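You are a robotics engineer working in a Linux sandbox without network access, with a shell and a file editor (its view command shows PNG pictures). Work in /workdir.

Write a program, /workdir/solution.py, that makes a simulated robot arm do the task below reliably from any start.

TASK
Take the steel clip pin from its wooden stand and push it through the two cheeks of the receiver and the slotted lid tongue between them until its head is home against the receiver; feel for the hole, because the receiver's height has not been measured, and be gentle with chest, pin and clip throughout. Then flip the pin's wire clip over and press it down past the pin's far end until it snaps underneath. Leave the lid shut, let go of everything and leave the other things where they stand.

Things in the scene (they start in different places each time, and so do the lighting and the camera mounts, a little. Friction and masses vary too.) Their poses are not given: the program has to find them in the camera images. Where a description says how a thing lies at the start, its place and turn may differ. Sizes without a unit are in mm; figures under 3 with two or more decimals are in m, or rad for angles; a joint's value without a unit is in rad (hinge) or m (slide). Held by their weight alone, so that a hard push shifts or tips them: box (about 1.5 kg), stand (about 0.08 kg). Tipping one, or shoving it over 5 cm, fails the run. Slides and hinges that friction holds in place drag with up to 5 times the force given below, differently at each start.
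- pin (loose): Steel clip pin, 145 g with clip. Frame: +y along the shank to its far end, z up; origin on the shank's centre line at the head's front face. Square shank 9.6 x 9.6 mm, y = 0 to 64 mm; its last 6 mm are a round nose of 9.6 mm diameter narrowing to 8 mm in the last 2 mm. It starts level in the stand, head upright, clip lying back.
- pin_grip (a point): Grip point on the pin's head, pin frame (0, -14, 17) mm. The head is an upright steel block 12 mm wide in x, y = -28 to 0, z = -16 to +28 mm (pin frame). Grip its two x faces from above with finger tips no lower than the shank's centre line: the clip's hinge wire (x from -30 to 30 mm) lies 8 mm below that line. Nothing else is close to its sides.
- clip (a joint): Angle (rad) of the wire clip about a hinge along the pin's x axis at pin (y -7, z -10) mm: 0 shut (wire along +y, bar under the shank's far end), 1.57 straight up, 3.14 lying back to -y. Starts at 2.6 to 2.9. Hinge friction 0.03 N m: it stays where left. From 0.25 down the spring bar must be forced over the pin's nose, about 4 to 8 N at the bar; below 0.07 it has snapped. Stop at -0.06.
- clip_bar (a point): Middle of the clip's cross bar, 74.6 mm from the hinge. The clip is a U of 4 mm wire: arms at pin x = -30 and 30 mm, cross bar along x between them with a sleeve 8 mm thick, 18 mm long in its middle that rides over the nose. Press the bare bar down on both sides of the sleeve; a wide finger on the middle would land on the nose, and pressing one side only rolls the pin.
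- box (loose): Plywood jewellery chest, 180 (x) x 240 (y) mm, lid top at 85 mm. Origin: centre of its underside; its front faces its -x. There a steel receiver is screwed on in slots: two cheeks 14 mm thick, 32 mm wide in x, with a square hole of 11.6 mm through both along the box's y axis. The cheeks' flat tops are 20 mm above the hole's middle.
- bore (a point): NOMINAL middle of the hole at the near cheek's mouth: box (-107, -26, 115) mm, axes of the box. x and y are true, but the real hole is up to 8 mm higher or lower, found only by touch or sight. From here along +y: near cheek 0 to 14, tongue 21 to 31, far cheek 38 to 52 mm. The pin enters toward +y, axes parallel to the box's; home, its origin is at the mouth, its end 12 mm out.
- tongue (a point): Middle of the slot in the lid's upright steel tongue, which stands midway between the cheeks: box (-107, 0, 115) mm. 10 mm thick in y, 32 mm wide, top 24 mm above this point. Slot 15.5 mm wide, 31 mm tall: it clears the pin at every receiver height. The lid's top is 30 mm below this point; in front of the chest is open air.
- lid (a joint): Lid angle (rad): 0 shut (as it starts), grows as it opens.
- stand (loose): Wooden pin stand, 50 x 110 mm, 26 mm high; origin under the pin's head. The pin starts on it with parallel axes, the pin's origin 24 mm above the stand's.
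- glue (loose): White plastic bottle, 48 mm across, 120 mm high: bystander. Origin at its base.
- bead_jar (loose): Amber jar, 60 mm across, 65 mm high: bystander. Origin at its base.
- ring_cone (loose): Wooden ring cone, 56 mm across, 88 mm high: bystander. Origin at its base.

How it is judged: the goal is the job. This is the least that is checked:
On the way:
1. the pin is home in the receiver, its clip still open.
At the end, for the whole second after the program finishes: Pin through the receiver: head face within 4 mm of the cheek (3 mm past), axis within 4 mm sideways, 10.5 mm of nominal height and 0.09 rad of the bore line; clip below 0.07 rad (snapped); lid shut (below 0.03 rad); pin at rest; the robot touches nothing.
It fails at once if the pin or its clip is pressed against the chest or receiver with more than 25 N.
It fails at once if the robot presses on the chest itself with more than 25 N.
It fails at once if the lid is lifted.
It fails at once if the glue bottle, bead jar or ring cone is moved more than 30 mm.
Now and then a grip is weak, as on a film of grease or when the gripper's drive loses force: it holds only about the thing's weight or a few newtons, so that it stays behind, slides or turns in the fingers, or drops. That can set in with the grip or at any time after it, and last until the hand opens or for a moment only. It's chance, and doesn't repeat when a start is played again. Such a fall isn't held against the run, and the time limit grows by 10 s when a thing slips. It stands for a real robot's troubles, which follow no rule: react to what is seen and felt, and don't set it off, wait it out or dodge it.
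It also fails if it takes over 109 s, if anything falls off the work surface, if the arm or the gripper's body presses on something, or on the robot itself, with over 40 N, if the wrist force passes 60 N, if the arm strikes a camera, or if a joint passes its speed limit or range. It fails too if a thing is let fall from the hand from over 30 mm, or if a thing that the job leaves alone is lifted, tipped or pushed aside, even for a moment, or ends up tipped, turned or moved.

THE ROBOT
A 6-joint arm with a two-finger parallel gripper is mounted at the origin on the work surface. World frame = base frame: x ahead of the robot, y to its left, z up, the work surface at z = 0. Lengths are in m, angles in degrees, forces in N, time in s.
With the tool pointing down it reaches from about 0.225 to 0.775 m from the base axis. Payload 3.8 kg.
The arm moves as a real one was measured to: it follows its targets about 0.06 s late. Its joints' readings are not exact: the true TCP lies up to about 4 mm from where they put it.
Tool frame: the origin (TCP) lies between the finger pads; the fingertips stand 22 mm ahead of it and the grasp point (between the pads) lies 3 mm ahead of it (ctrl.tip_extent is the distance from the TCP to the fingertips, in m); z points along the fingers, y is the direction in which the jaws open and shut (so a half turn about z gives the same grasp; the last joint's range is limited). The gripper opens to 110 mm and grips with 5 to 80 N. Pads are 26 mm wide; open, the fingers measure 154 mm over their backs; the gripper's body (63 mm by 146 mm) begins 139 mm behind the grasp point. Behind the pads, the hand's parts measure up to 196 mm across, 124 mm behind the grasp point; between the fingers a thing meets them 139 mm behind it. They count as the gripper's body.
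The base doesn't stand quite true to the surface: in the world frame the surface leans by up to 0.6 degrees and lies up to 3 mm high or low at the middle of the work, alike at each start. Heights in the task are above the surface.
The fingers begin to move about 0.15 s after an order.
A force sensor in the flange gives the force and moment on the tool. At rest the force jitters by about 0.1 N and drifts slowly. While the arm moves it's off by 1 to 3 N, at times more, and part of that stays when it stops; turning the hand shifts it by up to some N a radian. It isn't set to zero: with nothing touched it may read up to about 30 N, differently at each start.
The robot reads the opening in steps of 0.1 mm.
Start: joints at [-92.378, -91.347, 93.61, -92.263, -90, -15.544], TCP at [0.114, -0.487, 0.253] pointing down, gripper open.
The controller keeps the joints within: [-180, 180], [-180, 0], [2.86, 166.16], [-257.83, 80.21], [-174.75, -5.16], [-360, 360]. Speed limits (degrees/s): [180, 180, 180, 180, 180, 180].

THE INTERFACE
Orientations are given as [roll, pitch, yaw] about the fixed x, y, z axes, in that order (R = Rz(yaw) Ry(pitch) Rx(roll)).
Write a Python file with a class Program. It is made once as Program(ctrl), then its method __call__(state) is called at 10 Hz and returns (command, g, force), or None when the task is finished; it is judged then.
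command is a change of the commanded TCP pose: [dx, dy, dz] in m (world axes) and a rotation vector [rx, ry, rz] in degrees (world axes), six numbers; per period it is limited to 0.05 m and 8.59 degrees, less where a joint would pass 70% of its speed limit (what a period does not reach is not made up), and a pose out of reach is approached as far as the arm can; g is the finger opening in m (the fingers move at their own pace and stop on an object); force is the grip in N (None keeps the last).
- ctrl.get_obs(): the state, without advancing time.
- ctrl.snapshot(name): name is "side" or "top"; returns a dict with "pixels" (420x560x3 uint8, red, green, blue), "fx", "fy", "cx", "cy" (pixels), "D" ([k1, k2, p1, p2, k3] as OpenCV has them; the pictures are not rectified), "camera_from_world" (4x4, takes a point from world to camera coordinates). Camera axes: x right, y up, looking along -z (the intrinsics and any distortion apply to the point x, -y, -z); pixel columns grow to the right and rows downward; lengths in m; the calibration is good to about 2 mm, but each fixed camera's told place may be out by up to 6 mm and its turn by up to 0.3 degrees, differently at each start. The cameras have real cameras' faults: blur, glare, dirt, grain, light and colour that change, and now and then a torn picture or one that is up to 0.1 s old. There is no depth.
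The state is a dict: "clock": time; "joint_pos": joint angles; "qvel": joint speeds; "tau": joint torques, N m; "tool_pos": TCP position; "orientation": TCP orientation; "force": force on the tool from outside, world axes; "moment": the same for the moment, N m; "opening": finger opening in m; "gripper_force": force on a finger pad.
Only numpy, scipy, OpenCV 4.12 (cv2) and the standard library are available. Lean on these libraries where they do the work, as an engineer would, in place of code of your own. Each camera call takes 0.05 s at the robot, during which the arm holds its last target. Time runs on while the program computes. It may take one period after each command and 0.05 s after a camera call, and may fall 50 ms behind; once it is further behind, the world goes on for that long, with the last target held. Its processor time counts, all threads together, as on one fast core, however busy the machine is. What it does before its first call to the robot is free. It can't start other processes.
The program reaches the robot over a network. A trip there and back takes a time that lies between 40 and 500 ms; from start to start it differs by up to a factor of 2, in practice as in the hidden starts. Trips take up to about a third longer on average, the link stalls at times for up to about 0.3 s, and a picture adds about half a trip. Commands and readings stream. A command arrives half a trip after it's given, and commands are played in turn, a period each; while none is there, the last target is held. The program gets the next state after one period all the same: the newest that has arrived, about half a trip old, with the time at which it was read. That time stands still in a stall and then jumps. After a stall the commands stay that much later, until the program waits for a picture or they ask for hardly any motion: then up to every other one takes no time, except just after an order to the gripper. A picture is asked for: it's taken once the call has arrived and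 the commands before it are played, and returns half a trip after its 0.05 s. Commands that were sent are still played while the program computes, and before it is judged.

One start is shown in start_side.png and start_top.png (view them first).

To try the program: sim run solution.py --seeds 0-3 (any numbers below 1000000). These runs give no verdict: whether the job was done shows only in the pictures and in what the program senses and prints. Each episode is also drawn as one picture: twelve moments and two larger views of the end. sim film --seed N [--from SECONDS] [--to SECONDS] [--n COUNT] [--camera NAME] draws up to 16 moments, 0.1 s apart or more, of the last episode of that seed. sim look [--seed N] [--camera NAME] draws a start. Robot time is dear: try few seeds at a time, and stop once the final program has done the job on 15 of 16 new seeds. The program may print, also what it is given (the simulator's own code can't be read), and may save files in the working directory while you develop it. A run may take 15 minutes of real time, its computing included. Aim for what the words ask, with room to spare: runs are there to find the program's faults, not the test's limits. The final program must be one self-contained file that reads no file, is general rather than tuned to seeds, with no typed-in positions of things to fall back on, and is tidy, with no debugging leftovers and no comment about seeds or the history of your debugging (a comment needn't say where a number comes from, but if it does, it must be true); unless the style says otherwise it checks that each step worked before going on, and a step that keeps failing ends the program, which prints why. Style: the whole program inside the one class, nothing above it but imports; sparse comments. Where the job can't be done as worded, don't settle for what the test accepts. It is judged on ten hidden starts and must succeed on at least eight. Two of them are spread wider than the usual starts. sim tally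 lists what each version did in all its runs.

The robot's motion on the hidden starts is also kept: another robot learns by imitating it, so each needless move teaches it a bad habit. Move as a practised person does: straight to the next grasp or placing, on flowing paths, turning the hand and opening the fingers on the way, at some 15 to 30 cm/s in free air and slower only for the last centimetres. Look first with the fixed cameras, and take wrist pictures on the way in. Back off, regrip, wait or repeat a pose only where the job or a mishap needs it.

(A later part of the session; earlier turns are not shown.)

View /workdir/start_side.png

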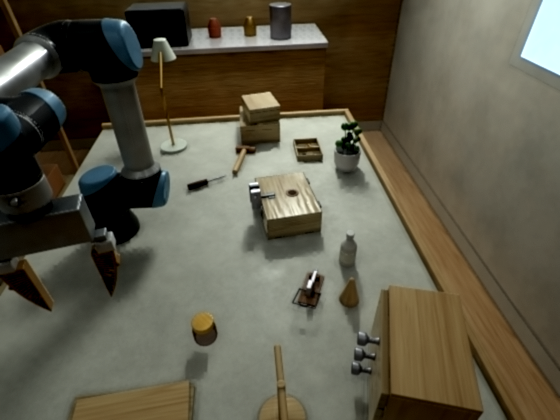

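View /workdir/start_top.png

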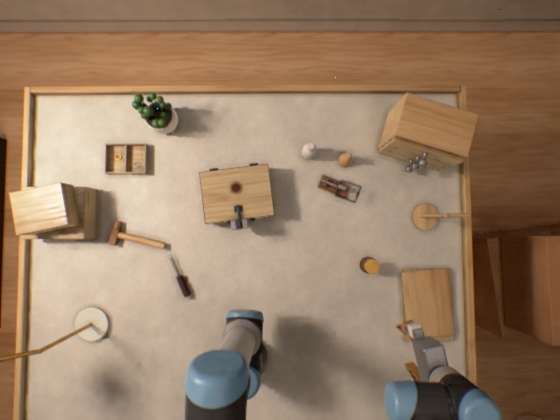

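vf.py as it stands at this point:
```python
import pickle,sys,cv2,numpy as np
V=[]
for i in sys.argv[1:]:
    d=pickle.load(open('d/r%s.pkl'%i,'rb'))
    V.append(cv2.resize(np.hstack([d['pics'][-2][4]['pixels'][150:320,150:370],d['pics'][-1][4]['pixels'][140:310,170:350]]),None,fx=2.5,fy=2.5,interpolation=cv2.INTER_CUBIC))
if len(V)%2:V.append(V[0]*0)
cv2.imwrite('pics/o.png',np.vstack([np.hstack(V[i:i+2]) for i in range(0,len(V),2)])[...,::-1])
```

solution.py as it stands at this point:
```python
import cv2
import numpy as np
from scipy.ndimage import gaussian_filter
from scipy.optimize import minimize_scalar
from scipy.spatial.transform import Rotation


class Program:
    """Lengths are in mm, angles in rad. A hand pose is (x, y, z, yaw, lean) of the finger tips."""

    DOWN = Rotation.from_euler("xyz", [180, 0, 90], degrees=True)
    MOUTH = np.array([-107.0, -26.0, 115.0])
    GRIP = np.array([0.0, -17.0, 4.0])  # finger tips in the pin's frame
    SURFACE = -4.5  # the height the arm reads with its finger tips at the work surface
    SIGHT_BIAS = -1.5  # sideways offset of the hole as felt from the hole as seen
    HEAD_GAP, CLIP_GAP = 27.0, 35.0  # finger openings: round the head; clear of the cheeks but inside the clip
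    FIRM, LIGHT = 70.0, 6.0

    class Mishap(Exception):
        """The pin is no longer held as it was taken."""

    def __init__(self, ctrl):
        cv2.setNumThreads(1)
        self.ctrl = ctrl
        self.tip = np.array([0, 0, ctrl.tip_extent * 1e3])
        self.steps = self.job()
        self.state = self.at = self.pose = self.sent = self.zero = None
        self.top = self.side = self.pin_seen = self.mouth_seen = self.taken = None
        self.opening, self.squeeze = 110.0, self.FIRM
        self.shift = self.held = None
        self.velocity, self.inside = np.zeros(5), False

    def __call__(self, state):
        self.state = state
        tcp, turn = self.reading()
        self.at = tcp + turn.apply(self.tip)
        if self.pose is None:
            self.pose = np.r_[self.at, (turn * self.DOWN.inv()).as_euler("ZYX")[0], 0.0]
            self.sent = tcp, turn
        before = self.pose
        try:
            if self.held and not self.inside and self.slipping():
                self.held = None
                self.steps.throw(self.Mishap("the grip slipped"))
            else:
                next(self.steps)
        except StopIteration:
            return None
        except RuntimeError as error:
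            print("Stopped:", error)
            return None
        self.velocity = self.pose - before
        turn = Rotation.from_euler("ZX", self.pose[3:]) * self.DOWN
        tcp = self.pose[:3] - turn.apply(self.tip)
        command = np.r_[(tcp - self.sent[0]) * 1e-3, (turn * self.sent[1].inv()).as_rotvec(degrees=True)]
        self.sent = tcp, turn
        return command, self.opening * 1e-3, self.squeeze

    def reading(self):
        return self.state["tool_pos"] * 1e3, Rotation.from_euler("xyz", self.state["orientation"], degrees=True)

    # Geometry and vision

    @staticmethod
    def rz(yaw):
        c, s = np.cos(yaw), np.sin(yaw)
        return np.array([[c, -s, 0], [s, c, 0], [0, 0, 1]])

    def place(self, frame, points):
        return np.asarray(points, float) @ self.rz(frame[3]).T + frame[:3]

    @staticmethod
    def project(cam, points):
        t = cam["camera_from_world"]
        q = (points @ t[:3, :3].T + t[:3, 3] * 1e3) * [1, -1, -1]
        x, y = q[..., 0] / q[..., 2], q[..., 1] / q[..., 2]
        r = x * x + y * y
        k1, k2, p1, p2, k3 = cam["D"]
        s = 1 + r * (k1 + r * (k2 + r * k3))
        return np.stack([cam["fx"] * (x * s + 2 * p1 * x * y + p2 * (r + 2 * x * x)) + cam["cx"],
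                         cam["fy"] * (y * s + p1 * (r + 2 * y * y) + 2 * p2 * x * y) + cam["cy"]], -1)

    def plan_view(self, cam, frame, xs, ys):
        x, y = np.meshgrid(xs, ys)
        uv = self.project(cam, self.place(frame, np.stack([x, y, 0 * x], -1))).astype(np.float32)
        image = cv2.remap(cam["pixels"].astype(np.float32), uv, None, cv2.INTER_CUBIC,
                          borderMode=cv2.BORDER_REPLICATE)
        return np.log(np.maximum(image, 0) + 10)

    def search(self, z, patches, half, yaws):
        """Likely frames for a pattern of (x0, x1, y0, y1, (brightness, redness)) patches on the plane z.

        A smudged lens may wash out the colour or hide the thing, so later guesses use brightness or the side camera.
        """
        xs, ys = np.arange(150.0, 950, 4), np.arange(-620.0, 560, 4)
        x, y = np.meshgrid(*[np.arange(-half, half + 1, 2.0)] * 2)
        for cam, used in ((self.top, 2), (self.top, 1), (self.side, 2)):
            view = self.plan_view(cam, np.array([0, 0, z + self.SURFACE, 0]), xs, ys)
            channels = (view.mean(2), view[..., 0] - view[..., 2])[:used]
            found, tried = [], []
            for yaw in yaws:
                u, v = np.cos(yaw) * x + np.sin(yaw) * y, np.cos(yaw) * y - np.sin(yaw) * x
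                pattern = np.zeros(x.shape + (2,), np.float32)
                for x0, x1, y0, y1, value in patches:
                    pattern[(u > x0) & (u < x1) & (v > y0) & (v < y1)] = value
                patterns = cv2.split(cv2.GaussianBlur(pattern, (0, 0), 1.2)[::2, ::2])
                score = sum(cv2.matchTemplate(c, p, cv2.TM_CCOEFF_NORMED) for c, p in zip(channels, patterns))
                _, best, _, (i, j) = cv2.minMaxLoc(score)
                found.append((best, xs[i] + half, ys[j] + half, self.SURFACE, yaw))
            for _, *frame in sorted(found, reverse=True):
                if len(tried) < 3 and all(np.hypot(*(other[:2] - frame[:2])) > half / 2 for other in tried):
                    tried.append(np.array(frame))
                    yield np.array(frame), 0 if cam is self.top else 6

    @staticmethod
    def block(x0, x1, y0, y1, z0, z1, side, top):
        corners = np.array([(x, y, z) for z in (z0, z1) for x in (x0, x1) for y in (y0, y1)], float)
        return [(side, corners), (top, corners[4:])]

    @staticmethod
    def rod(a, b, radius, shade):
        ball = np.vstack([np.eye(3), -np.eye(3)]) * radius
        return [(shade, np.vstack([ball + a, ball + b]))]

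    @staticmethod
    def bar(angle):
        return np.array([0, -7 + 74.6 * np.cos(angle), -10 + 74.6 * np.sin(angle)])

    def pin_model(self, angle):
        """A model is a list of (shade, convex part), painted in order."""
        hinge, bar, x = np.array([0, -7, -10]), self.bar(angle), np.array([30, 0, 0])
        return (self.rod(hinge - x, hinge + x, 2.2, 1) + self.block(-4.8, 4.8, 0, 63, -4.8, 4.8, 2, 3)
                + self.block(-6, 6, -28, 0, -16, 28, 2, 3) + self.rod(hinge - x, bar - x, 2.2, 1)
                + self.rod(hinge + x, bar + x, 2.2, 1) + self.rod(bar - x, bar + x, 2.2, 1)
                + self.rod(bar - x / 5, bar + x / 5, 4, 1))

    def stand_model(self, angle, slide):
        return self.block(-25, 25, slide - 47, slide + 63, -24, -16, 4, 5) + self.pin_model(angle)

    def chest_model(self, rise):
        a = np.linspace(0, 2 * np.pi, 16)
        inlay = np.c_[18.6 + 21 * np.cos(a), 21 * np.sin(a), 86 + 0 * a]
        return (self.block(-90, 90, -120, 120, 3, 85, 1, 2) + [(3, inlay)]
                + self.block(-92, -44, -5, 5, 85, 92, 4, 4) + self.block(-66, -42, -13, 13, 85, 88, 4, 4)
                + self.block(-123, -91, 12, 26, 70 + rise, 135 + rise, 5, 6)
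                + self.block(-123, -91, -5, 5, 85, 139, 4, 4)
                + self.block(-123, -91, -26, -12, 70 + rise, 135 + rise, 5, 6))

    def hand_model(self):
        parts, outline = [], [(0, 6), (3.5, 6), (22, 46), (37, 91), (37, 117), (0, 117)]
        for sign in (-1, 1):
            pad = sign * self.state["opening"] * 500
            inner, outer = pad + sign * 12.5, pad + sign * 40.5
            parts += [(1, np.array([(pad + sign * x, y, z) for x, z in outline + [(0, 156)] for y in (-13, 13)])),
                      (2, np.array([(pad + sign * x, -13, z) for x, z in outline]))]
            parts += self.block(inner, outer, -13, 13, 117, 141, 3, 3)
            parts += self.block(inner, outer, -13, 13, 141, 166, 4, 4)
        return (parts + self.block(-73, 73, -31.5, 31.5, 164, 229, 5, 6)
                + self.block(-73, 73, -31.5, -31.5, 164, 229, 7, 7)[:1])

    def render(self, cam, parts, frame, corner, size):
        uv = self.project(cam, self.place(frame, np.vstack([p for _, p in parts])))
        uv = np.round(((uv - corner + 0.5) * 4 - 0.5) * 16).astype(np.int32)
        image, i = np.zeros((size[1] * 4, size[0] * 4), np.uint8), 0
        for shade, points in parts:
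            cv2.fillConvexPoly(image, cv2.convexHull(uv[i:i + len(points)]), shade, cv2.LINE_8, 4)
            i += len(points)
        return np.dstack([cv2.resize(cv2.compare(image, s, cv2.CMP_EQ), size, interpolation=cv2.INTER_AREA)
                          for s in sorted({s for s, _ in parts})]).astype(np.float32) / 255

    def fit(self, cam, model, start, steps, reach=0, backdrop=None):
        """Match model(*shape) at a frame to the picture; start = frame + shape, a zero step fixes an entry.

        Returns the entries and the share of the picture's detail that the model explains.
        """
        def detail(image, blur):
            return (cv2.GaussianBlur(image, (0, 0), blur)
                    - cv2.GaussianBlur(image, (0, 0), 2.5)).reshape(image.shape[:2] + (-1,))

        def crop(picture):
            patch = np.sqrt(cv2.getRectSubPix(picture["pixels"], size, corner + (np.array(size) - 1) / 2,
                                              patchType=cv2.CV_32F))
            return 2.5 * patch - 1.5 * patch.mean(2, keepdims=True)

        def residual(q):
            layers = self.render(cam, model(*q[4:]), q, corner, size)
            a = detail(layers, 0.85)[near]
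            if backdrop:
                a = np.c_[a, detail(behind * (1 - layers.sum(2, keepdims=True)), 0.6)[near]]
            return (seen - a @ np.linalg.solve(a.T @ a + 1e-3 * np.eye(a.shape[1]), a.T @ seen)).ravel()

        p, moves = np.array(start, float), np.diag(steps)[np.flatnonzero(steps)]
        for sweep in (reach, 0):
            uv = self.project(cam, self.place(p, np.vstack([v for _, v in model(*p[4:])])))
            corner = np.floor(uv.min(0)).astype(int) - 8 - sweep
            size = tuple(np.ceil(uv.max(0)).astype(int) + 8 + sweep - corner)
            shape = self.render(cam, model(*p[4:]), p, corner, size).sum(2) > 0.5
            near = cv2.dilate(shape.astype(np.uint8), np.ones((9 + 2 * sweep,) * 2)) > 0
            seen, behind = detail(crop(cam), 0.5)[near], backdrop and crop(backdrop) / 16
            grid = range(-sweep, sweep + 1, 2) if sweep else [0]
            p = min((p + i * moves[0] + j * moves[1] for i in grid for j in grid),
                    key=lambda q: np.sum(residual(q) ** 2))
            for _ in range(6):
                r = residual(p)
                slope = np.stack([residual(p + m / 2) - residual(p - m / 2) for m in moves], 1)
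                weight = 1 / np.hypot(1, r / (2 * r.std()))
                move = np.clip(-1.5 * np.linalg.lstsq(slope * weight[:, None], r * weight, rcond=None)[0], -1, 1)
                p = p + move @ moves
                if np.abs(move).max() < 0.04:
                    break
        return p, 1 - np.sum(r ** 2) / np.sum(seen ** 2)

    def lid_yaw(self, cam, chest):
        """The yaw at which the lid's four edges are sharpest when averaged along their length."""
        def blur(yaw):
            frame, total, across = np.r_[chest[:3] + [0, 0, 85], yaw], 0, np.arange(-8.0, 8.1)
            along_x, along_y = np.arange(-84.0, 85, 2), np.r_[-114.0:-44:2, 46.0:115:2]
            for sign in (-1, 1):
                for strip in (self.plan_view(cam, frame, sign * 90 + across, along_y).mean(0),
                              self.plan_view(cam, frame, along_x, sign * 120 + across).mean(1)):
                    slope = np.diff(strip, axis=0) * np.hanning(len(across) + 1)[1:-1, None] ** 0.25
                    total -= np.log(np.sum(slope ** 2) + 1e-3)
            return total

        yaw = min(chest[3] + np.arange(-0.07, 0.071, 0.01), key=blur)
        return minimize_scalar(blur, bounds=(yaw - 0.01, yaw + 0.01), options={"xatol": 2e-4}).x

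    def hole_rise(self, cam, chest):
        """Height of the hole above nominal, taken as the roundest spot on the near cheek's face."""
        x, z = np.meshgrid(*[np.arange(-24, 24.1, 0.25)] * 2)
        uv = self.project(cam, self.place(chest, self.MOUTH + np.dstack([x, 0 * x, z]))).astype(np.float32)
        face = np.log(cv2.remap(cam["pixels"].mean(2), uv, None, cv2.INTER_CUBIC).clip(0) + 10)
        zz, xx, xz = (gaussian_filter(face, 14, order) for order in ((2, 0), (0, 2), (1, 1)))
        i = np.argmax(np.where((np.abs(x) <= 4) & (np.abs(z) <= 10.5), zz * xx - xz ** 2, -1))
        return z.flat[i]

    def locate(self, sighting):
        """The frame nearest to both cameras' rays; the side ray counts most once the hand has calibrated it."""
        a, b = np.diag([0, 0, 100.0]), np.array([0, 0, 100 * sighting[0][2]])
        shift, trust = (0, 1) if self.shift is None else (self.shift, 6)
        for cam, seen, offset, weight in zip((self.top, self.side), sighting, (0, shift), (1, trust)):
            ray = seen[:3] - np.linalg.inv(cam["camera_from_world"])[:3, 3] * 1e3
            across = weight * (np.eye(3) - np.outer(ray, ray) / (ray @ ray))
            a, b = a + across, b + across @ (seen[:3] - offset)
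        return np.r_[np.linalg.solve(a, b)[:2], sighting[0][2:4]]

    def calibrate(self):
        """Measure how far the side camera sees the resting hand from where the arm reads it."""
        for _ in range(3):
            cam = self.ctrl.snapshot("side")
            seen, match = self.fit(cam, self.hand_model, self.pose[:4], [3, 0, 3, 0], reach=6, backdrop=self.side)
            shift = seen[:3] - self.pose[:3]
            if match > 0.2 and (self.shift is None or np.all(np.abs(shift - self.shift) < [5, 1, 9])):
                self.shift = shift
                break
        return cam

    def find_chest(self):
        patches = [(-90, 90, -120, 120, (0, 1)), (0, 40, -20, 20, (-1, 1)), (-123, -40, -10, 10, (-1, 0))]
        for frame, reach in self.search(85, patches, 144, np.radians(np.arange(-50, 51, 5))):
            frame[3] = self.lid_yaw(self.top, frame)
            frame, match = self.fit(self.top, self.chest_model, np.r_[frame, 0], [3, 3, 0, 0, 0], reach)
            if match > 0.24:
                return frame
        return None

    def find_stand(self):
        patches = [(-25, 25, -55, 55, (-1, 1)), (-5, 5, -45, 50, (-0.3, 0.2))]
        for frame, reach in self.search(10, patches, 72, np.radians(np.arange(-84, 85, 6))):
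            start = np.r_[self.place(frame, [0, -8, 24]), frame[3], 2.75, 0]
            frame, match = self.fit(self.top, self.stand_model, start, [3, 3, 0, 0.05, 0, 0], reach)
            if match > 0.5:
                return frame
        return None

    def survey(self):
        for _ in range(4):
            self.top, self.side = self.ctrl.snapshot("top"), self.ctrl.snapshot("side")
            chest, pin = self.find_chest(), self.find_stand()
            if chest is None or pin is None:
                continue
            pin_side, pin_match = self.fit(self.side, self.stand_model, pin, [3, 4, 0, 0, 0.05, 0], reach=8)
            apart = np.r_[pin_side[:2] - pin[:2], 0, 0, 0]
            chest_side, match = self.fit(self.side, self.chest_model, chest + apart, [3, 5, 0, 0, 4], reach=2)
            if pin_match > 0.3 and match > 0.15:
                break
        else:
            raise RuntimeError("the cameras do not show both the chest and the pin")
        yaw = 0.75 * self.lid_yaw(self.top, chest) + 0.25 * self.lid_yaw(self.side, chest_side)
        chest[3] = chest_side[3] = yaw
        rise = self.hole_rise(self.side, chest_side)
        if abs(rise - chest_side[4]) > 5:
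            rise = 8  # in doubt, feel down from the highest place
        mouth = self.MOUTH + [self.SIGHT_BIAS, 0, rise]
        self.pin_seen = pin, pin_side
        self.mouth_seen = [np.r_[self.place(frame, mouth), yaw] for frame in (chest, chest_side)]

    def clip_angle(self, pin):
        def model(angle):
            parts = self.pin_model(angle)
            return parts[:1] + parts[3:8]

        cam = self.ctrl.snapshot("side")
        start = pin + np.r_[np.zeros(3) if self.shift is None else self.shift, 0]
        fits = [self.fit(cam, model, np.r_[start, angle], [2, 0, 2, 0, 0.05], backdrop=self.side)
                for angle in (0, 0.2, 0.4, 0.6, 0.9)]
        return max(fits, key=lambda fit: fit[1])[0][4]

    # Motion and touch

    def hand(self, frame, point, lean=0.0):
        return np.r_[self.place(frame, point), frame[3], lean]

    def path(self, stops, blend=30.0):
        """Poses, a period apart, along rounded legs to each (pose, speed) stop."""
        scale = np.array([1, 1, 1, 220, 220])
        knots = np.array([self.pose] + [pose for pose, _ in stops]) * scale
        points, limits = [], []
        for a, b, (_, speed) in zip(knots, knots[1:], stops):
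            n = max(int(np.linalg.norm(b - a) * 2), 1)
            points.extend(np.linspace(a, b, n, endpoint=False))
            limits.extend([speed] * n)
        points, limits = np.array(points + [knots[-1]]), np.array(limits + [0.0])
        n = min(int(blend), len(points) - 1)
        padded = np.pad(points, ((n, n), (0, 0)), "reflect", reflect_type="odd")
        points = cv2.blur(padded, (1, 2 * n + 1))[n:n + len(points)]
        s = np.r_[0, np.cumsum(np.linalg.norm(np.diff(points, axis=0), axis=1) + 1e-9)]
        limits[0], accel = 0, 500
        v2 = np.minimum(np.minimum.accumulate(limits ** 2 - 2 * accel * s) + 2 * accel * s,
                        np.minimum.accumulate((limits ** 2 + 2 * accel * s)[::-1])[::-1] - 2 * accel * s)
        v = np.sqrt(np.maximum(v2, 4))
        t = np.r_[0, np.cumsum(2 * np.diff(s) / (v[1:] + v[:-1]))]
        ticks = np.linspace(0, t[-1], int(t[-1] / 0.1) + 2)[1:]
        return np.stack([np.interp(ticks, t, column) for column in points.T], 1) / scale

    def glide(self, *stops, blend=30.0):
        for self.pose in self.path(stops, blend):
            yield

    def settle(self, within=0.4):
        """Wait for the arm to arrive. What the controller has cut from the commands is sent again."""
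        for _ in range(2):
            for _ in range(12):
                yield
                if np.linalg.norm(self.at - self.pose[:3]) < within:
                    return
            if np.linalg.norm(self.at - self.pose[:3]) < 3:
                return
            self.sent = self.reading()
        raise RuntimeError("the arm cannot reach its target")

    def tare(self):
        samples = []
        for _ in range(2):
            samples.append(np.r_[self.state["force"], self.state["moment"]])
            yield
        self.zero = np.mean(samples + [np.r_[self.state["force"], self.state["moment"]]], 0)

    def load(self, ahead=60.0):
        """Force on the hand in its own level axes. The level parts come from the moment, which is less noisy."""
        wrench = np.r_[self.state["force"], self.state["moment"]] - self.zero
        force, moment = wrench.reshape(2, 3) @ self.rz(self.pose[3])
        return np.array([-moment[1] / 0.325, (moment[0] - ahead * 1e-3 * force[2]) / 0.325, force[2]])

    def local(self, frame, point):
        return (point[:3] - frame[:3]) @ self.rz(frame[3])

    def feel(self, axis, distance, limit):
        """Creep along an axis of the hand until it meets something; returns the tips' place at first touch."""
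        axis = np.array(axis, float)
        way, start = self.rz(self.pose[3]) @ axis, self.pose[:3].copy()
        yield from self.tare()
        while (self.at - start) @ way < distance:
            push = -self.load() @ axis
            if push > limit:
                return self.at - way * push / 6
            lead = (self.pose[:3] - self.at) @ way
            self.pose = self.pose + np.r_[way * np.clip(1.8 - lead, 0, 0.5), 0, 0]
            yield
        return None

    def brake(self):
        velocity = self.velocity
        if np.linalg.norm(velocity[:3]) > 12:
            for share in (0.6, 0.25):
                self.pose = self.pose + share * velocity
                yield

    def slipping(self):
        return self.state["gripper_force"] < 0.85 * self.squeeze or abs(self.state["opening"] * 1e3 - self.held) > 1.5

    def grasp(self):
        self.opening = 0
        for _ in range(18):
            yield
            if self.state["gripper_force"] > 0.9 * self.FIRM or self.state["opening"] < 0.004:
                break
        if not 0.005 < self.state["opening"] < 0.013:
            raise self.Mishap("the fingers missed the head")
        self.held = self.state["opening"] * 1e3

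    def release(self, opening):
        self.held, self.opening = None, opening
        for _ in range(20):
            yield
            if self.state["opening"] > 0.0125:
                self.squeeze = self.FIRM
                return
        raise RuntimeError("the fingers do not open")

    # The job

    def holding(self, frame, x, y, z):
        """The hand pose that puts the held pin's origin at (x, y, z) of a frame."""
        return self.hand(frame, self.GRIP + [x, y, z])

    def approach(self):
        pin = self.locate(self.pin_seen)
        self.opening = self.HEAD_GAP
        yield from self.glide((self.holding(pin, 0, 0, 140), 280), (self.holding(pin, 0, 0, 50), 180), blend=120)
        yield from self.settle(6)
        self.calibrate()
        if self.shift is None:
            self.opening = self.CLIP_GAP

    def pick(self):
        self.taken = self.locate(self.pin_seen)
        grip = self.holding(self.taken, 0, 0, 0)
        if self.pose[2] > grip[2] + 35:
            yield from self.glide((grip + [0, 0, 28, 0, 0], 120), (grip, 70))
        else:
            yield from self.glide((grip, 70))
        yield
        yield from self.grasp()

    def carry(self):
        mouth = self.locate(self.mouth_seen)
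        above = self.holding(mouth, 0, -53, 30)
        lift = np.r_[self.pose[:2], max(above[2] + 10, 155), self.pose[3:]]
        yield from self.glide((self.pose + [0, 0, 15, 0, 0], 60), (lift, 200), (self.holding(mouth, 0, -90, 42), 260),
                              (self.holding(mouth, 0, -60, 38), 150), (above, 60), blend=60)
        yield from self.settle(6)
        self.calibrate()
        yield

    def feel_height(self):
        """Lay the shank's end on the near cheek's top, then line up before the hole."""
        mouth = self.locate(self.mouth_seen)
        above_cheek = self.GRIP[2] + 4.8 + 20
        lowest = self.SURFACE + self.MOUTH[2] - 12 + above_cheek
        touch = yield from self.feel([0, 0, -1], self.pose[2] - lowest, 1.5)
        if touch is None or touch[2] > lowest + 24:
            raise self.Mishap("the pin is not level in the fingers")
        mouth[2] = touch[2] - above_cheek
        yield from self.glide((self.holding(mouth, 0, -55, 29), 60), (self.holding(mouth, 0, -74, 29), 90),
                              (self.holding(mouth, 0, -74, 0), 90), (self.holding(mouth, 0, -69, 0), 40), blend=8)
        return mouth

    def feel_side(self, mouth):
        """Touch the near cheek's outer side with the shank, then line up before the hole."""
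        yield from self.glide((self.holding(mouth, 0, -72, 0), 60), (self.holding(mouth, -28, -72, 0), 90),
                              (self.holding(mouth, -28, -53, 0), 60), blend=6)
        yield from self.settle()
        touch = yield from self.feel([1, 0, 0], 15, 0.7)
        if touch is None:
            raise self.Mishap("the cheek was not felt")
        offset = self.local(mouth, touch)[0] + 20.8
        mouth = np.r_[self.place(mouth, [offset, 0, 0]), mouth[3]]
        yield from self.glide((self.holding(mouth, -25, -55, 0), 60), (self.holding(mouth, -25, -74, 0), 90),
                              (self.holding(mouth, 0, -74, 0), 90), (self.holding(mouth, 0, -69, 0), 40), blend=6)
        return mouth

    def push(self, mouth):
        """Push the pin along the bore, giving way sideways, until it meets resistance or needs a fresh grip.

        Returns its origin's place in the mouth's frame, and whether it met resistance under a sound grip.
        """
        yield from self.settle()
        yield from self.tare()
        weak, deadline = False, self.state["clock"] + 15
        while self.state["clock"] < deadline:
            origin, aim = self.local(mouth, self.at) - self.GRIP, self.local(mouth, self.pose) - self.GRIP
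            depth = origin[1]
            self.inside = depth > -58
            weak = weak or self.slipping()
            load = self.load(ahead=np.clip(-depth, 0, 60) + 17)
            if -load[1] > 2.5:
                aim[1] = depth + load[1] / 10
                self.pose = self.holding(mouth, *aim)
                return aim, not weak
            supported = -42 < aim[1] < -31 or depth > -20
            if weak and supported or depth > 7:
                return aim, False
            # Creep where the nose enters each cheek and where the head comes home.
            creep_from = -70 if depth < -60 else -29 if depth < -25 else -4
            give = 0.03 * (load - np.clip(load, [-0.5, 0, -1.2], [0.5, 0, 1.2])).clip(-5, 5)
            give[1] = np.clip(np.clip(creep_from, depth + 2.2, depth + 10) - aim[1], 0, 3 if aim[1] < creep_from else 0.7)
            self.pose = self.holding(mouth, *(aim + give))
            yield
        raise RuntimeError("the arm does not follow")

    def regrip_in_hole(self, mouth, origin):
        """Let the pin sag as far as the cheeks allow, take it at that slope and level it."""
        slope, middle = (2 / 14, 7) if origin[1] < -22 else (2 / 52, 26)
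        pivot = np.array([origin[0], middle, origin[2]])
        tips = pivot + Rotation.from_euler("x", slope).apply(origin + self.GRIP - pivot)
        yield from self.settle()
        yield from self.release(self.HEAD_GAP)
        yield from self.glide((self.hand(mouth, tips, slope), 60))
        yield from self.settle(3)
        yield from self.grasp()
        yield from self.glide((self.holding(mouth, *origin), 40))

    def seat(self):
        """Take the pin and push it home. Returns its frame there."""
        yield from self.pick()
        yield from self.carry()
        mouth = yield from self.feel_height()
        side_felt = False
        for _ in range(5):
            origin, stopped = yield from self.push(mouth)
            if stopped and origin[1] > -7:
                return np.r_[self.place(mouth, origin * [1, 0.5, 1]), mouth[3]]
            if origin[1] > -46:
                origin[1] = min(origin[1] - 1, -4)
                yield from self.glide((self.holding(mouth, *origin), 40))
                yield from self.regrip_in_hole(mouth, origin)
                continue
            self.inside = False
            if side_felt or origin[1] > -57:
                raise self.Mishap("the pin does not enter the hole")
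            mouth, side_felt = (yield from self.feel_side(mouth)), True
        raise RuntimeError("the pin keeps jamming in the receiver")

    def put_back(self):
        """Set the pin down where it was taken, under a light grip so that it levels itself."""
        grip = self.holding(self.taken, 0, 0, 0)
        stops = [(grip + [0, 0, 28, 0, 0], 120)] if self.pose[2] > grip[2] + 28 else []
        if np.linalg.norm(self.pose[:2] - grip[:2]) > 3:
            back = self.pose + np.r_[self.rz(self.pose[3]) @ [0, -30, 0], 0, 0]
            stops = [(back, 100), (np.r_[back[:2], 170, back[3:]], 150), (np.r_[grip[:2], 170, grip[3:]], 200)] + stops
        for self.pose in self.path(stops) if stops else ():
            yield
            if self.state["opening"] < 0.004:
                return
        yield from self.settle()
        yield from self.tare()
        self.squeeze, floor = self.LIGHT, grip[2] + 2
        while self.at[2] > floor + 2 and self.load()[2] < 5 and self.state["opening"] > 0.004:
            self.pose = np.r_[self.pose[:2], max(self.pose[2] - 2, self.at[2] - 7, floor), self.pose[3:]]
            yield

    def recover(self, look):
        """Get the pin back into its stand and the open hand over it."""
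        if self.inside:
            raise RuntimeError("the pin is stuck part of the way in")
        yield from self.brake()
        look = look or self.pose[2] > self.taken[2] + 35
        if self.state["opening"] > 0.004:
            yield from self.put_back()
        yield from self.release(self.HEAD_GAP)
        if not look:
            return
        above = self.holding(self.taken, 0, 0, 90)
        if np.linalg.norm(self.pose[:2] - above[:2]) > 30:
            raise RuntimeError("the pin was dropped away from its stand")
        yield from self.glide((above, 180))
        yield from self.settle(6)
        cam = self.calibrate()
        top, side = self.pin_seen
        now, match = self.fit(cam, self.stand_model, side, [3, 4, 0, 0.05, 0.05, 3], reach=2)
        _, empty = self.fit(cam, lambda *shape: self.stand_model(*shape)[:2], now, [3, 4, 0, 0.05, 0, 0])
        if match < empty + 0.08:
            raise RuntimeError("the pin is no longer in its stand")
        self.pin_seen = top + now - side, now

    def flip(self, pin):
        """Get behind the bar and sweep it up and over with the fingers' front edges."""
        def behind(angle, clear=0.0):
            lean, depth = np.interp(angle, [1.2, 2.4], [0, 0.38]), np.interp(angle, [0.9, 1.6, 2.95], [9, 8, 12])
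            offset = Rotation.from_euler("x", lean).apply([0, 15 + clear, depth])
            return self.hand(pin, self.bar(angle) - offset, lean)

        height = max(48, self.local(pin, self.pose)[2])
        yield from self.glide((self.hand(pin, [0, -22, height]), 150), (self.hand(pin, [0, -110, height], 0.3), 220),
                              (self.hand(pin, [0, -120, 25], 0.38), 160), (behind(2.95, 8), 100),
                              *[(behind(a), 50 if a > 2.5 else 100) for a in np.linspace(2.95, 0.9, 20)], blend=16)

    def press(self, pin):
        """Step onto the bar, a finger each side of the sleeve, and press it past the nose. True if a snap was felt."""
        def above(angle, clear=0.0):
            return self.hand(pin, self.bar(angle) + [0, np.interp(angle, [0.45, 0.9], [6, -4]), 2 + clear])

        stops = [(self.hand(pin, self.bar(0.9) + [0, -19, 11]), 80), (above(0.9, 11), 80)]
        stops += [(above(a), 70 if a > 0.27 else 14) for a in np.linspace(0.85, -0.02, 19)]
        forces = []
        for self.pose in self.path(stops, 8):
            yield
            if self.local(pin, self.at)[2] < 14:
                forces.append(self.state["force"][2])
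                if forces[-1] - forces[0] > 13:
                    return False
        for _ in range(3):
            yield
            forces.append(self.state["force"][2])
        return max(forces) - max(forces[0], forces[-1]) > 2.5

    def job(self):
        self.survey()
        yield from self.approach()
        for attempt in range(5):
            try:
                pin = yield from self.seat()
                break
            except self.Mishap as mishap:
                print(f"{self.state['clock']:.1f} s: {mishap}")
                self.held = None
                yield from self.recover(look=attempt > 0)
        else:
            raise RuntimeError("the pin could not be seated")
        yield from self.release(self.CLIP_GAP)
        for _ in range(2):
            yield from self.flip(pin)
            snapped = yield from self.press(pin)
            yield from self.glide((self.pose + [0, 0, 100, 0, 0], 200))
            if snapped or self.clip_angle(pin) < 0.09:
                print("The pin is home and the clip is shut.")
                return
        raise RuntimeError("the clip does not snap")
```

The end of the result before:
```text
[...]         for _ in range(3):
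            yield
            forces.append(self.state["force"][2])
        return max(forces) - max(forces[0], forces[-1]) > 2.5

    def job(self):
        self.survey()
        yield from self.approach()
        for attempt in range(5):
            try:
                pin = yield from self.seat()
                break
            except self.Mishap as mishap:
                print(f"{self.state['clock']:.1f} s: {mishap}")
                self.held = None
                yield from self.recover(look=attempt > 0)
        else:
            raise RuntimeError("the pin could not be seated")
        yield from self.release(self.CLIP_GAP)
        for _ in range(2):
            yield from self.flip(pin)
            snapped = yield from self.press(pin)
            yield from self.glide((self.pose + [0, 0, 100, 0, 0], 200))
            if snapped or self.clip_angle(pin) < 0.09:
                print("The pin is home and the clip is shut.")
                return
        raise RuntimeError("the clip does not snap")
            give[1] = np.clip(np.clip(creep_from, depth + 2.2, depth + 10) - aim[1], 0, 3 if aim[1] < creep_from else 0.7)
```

```bash
cd /workdir; python3 - <<'E'
import re
s=open('work.py').read()
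def rep(a,b):
    global s
    assert s.count(a)==1,(a,s.count(a)); s=s.replace(a,b)
rep("# the height the arm reads with its finger tips at the work surface","# offset of the arm's height readings from heights above the work surface")
rep('''        for _ in range(3):
            cam = self.ctrl.snapshot("side")
            seen, match = self.fit(cam, self.hand_model, self.pose[:4], [3, 0, 3, 0], reach=6, backdrop=self.side)
''','''        start, reach = (self.pose[:4], 6) if self.shift is None else (self.pose[:4] + np.r_[self.shift, 0], 2)
        for _ in range(3):
            cam = self.ctrl.snapshot("side")
            seen, match = self.fit(cam, self.hand_model, start, [3, 0, 3, 0], reach, backdrop=self.side)
''')
rep('''            give[1] = np.clip(np.clip(creep_from, depth + 2.2, depth + 10) - aim[1], 0, 3 if aim[1] < creep_from else 0.7)
''','''            furthest = np.clip(creep_from, depth + 2.2, depth + 10)
            give[1] = np.clip(furthest - aim[1], 0, 3 if aim[1] < creep_from else 0.7)
''')
rep('''            back = self.pose + np.r_[self.rz(self.pose[3]) @ [0, -30, 0], 0, 0]
''','''            at_receiver = np.linalg.norm(self.pose[:2] - self.mouth_seen[0][:2]) < 110
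            back = self.pose + np.r_[self.rz(self.pose[3]) @ [0, -30 if at_receiver else 0, 0], 0, 0]
''')
rep('''"""Lengths are in mm, angles in rad. A hand pose is (x, y, z, yaw, lean) of the finger tips."""''','''"""Lengths are in mm, angles in rad. A frame is (x, y, z, yaw); a hand pose is the finger tips' frame and a lean.

    The steps are generators that set self.pose and yield once per control period.
    """''')
open('work.py','w').write(s)
open('solution.py','w').write(re.sub(r'^ *self\.note\(.*\n','',s,flags=re.M))
E
grep -c note solution.py; sim run solution.py --seeds 1000-1007 | grep -v printed
```

```text
0
seed 1000: ran (27.41 s, 1.08 s of it while the program computed)
  peaks (forces smoothed over 0.04 s; joint_speed as a share of its limit): {'wrist_N': 5.31, 'joint_speed': 0.32}
    The pin is home and the clip is shut.
seed 1001: ran (30.68 s, 0.66 s of it while the program computed)
  peaks (forces smoothed over 0.04 s; joint_speed as a share of its limit): {'wrist_N': 5.65, 'joint_speed': 0.37}
    The pin is home and the clip is shut.
seed 1002: ran (26.78 s, 0.57 s of it while the program computed)
  peaks (forces smoothed over 0.04 s; joint_speed as a share of its limit): {'wrist_N': 5.18, 'joint_speed': 0.24}
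    The pin is home and the clip is shut.
seed 1003: ran (26.44 s, 0.62 s of it while the program computed)
  peaks (forces smoothed over 0.04 s; joint_speed as a share of its limit): {'wrist_N': 5.71, 'joint_speed': 0.26}
    The pin is home and the clip is shut.
seed 1004: ran (26.67 s, 0.57 s of it while the program computed)
  peaks (forces smoothed over 0.04 s; joint_speed as a share of its limit): {'wrist_N': 5.12, 'joint_speed': 0.31}
    The pin is home and the clip is shut.
seed 1005: ran (28.2 s, 1.59 s of it while the program computed)
  peaks (forces smoothed over 0.04 s; joint_speed as a share of its limit): {'wrist_N': 5.25, 'joint_speed': 0.26}
    The pin is home and the clip is shut.
seed 1006: ran (27.77 s, 0.74 s of it while the program computed)
  peaks (forces smoothed over 0.04 s; joint_speed as a share of its limit): {'wrist_N': 5.33, 'joint_speed': 0.29}
    The pin is home and the clip is shut.
seed 1007: ran (30.52 s, 0.65 s of it while the program computed)
  peaks (forces smoothed over 0.04 s; joint_speed as a share of its limit): {'wrist_N': 5.28, 'joint_speed': 0.29}
    The pin is home and the clip is shut.
seed 1000 drawn, picture: /workdir/pics/film_127_1000.png
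seed 1001 drawn, picture: /workdir/pics/film_127_1001.png
seed 1002 drawn, picture: /workdir/pics/film_127_1002.png
seed 1003 drawn, picture: /workdir/pics/film_127_1003.png
seed 1004 drawn, picture: /workdir/pics/film_127_1004.png
seed 1005 drawn, picture: /workdir/pics/film_127_1005.png
seed 1006 drawn, picture: /workdir/pics/film_127_1006.png
seed 1007 drawn, picture: /workdir/pics/film_127_1007.png
8 run
```

```bash
cd /workdir; sim run solution.py --seeds 1008-1015 | grep -v -e printed -e drawn
python3 - <<'E'
import cv2,glob,numpy as np
F=sorted(glob.glob('pics/film_*_10??.png'),key=lambda f:f[-8:]);V=[]
for f in F:
    im=cv2.imread(f);a=np.hstack([im[830:980,140:340],im[780:930,810:1010]]);a=cv2.resize(a,None,fx=1.6,fy=1.6,interpolation=cv2.INTER_CUBIC);cv2.putText(a,f[-8:-4],(3,18),0,.6,(0,0,255),2);V.append(a)
V+=[V[0]*0]*2
cv2.imwrite('pics/o.png',np.vstack([np.hstack(V[i:i+3]) for i in range(0,18,3)]))
E
```

View /workdir/pics/o.png

```text
seed 1008: ran (27.02 s, 0.53 s of it while the program computed)
  peaks (forces smoothed over 0.04 s; joint_speed as a share of its limit): {'wrist_N': 5.34, 'joint_speed': 0.22}
    The pin is home and the clip is shut.
seed 1009: ran (26.92 s, 0.46 s of it while the program computed)
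  peaks (forces smoothed over 0.04 s; joint_speed as a share of its limit): {'wrist_N': 5.89, 'joint_speed': 0.25}
    The pin is home and the clip is shut.
seed 1010: ran (25.98 s, 0.58 s of it while the program computed)
  peaks (forces smoothed over 0.04 s; joint_speed as a share of its limit): {'wrist_N': 5.32, 'joint_speed': 0.31}
    The pin is home and the clip is shut.
seed 1011: ran (28.76 s, 0.62 s of it while the program computed)
  peaks (forces smoothed over 0.04 s; joint_speed as a share of its limit): {'wrist_N': 5.86, 'joint_speed': 0.29}
    The pin is home and the clip is shut.
seed 1012: ran (27.92 s, 0.8 s of it while the program computed)
  peaks (forces smoothed over 0.04 s; joint_speed as a share of its limit): {'wrist_N': 6.15, 'joint_speed': 0.26}
    The pin is home and the clip is shut.
seed 1013: ran (27.41 s, 0.56 s of it while the program computed)
  peaks (forces smoothed over 0.04 s; joint_speed as a share of its limit): {'wrist_N': 5.92, 'joint_speed': 0.25}
    The pin is home and the clip is shut.
seed 1014: ran (26.95 s, 0.94 s of it while the program computed)
  peaks (forces smoothed over 0.04 s; joint_speed as a share of its limit): {'wrist_N': 5.14, 'joint_speed': 0.25}
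    The pin is home and the clip is shut.
seed 1015: ran (34.85 s, 0.89 s of it while the program computed)
  peaks (forces smoothed over 0.04 s; joint_speed as a share of its limit): {'wrist_N': 5.13, 'joint_speed': 0.31}
    5.7 s: the grip slipped
    The pin is home and the clip is shut.
8 run
```

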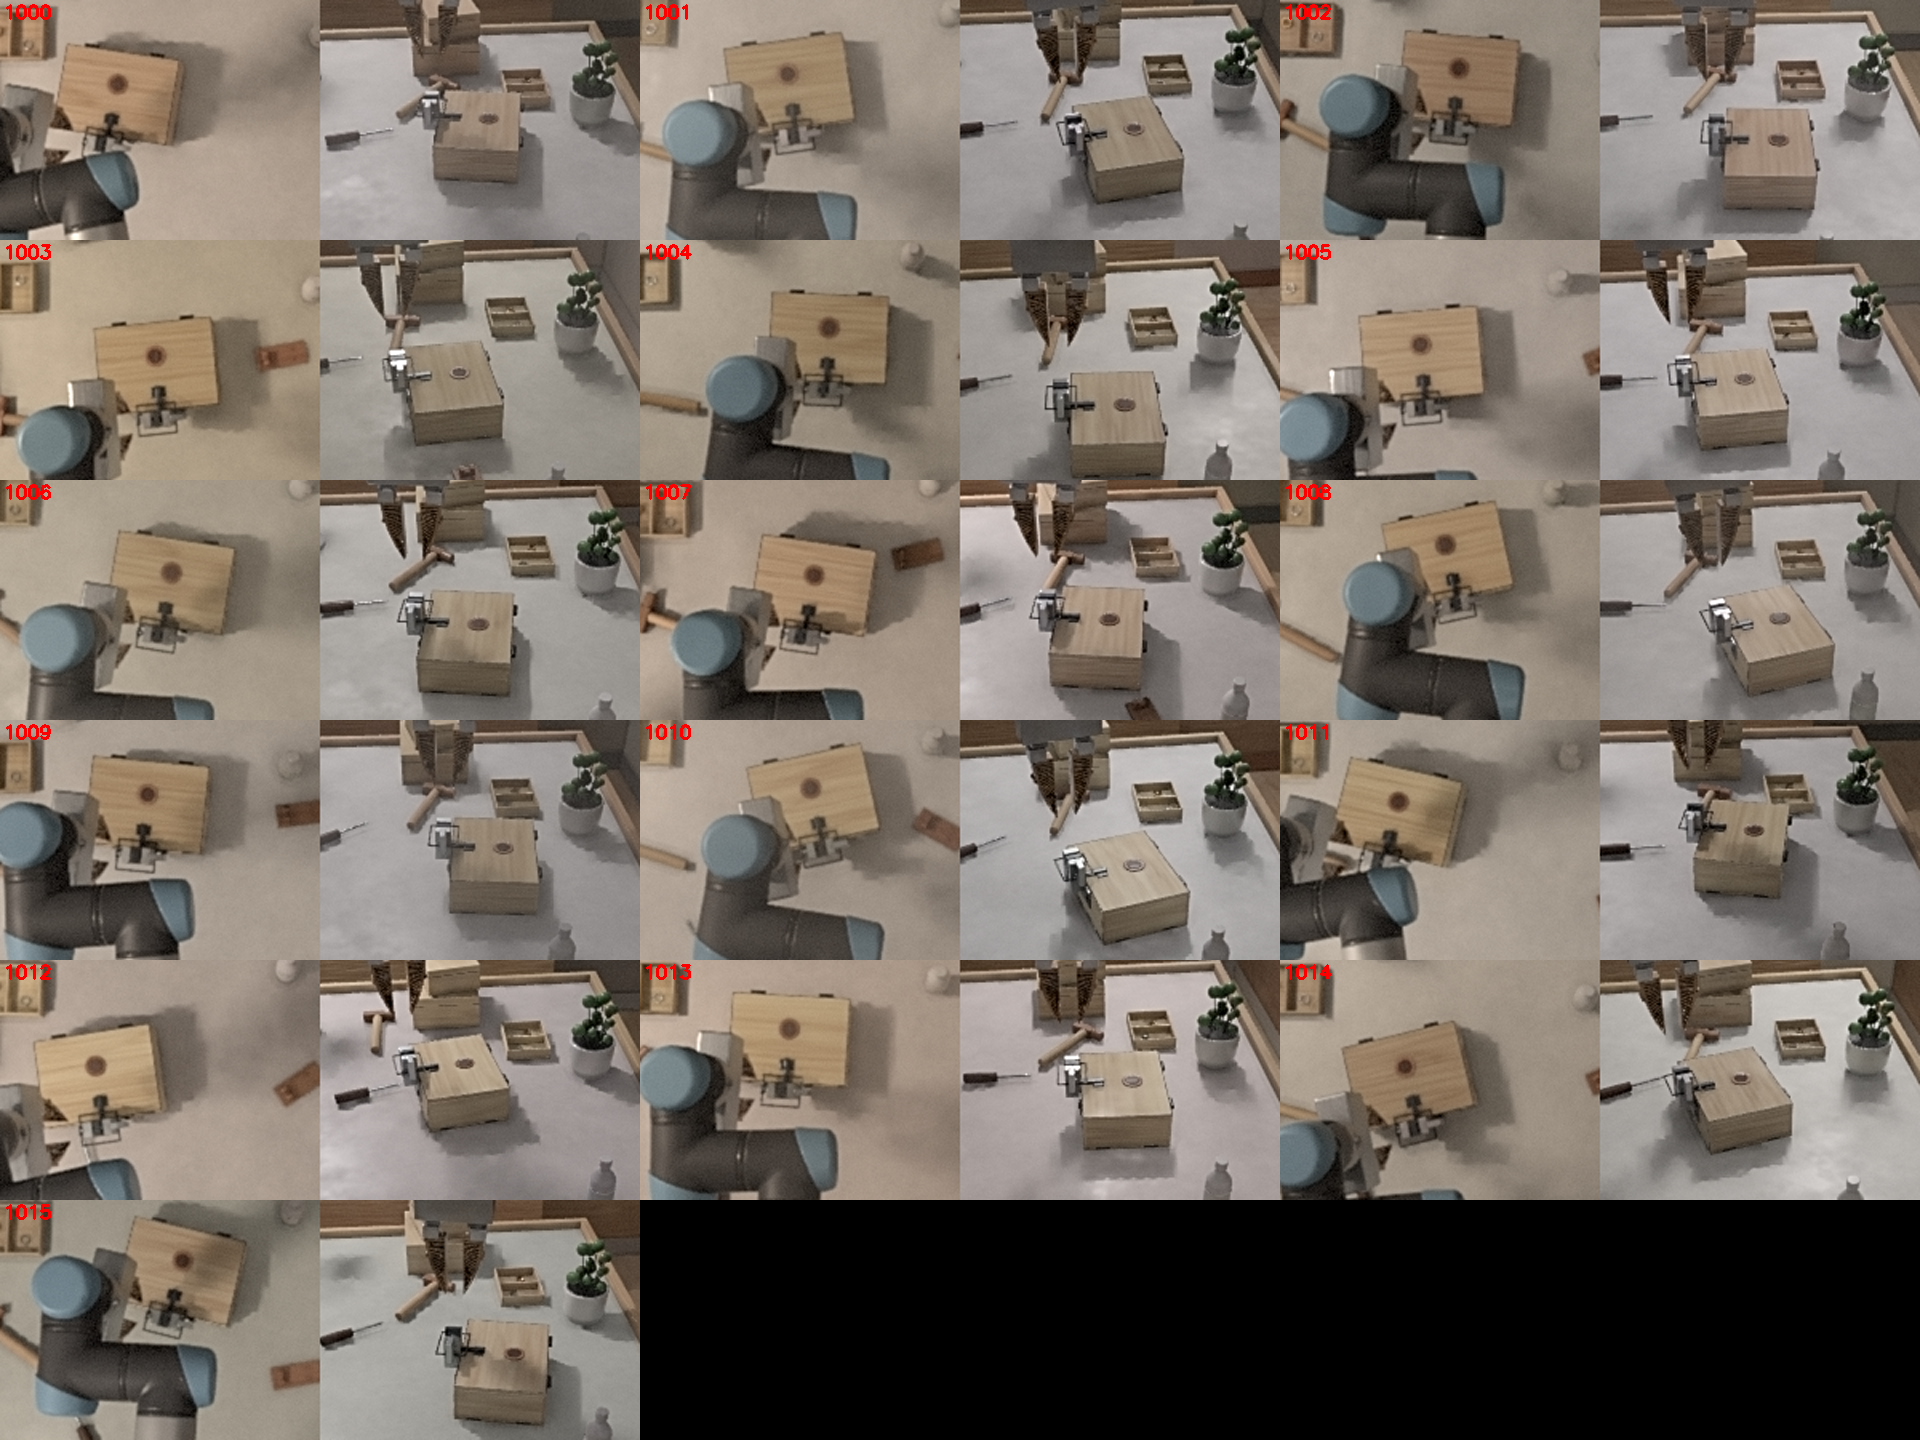

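```bash
cd /workdir; sim tally | tail -25; cp $(ls pics/film_*_1015.png) pics/o.png; mkdir -p dev_tools; mv e?.py vis?.py v*.py tv*.py fg.py rc.py ck.py pl.py mk.py grab.py dev.py work.py d dev_tools/ 2>/dev/null; ls
```

View /workdir/pics/o.png

```text
version 1, grab.py: 2 runs, on seeds 0-1; peak wrist force 0 N, highest fall 0 mm, largest shift of a thing to be left alone 0 mm
version 2, grab.py: 12 runs, on seeds 0-11; peak wrist force 0 N, highest fall 0 mm, largest shift of a thing to be left alone 0 mm
version 3, dev.py: 1 runs, on seeds 0; peak wrist force 8 N, highest fall 0 mm, largest shift of a thing to be left alone 0 mm
version 4, dev.py: 6 runs, on seeds 0-5; peak wrist force 18 N, highest fall 0 mm, largest shift of a thing to be left alone 0 mm
version 5, dev.py: 2 runs, on seeds 0-1; peak wrist force 6 N, highest fall 0 mm, largest shift of a thing to be left alone 1 mm
version 6, dev.py: 4 runs, on seeds 0,2-4; peak wrist force 6 N, highest fall 0 mm, largest shift of a thing to be left alone 3 mm
version 7, dev.py: 8 runs, on seeds 0-1,5-10; peak wrist force 6 N, highest fall 0 mm, largest shift of a thing to be left alone 1 mm
version 8, dev.py: 8 runs, on seeds 0-7; peak wrist force 3 N, highest fall 100 mm, largest shift of a thing to be left alone 2 mm
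version 9, dev.py: 8 runs, on seeds 20-27; peak wrist force 16 N, highest fall 0 mm, largest shift of a thing to be left alone 2 mm
version 10, grab.py: 60 runs, on seeds 100-159; peak wrist force 0 N, highest fall 0 mm, largest shift of a thing to be left alone 0 mm
version 11, dev.py: 8 runs, on seeds 0-7; peak wrist force 9 N, highest fall 2 mm, largest shift of a thing to be left alone 3 mm
version 12, solution.py as it stands: 16 runs, on seeds 1000-1015; peak wrist force 6 N, highest fall 0 mm, largest shift of a thing to be left alone 3 mm
dev_tools
pics
solution.py
start_side.png
start_top.png
```

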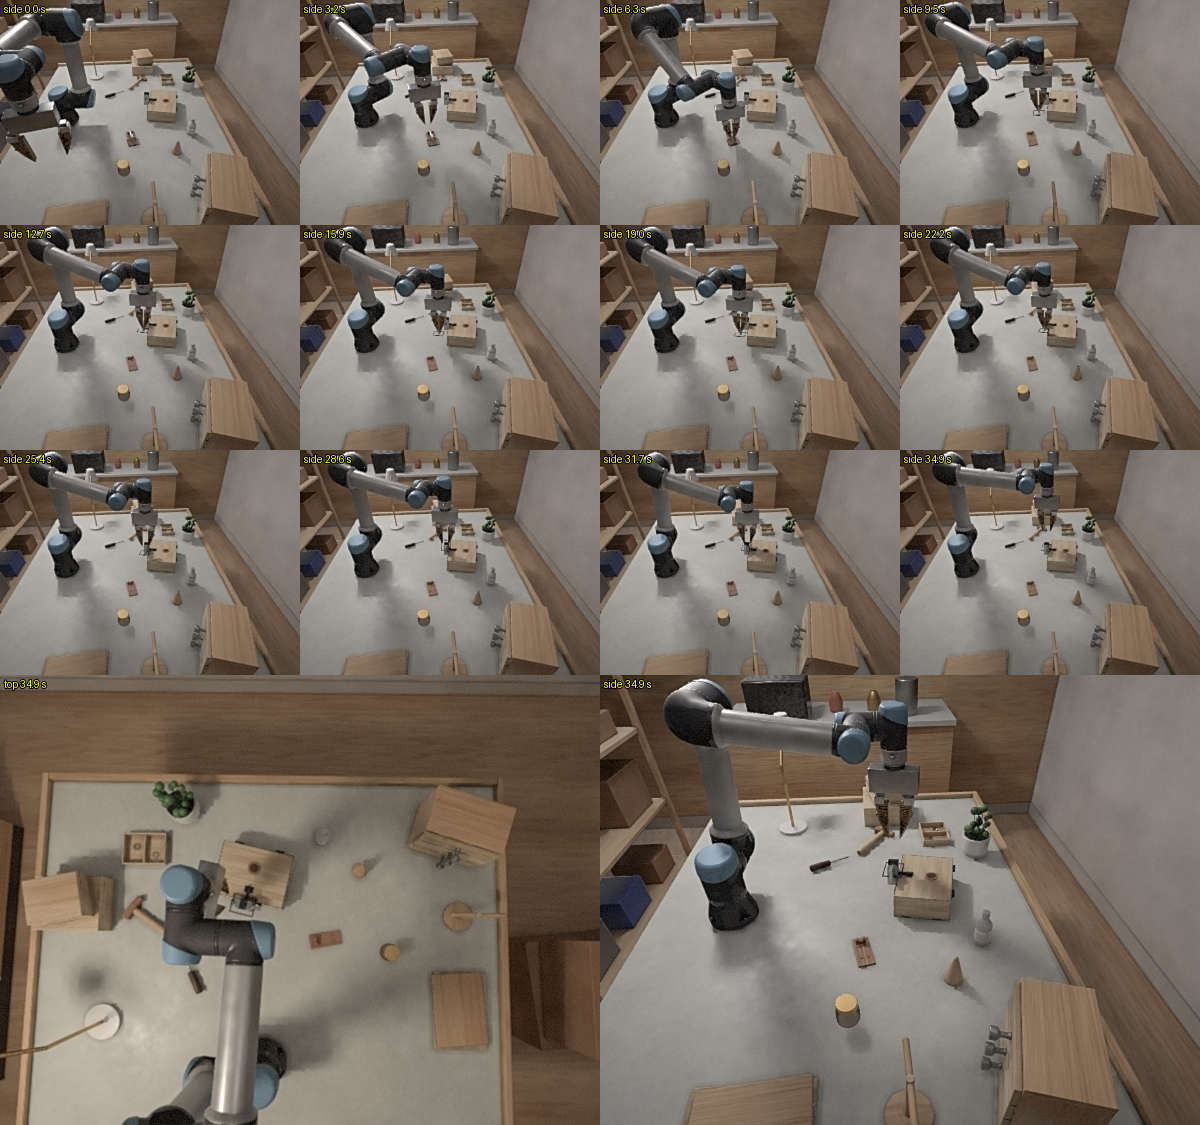

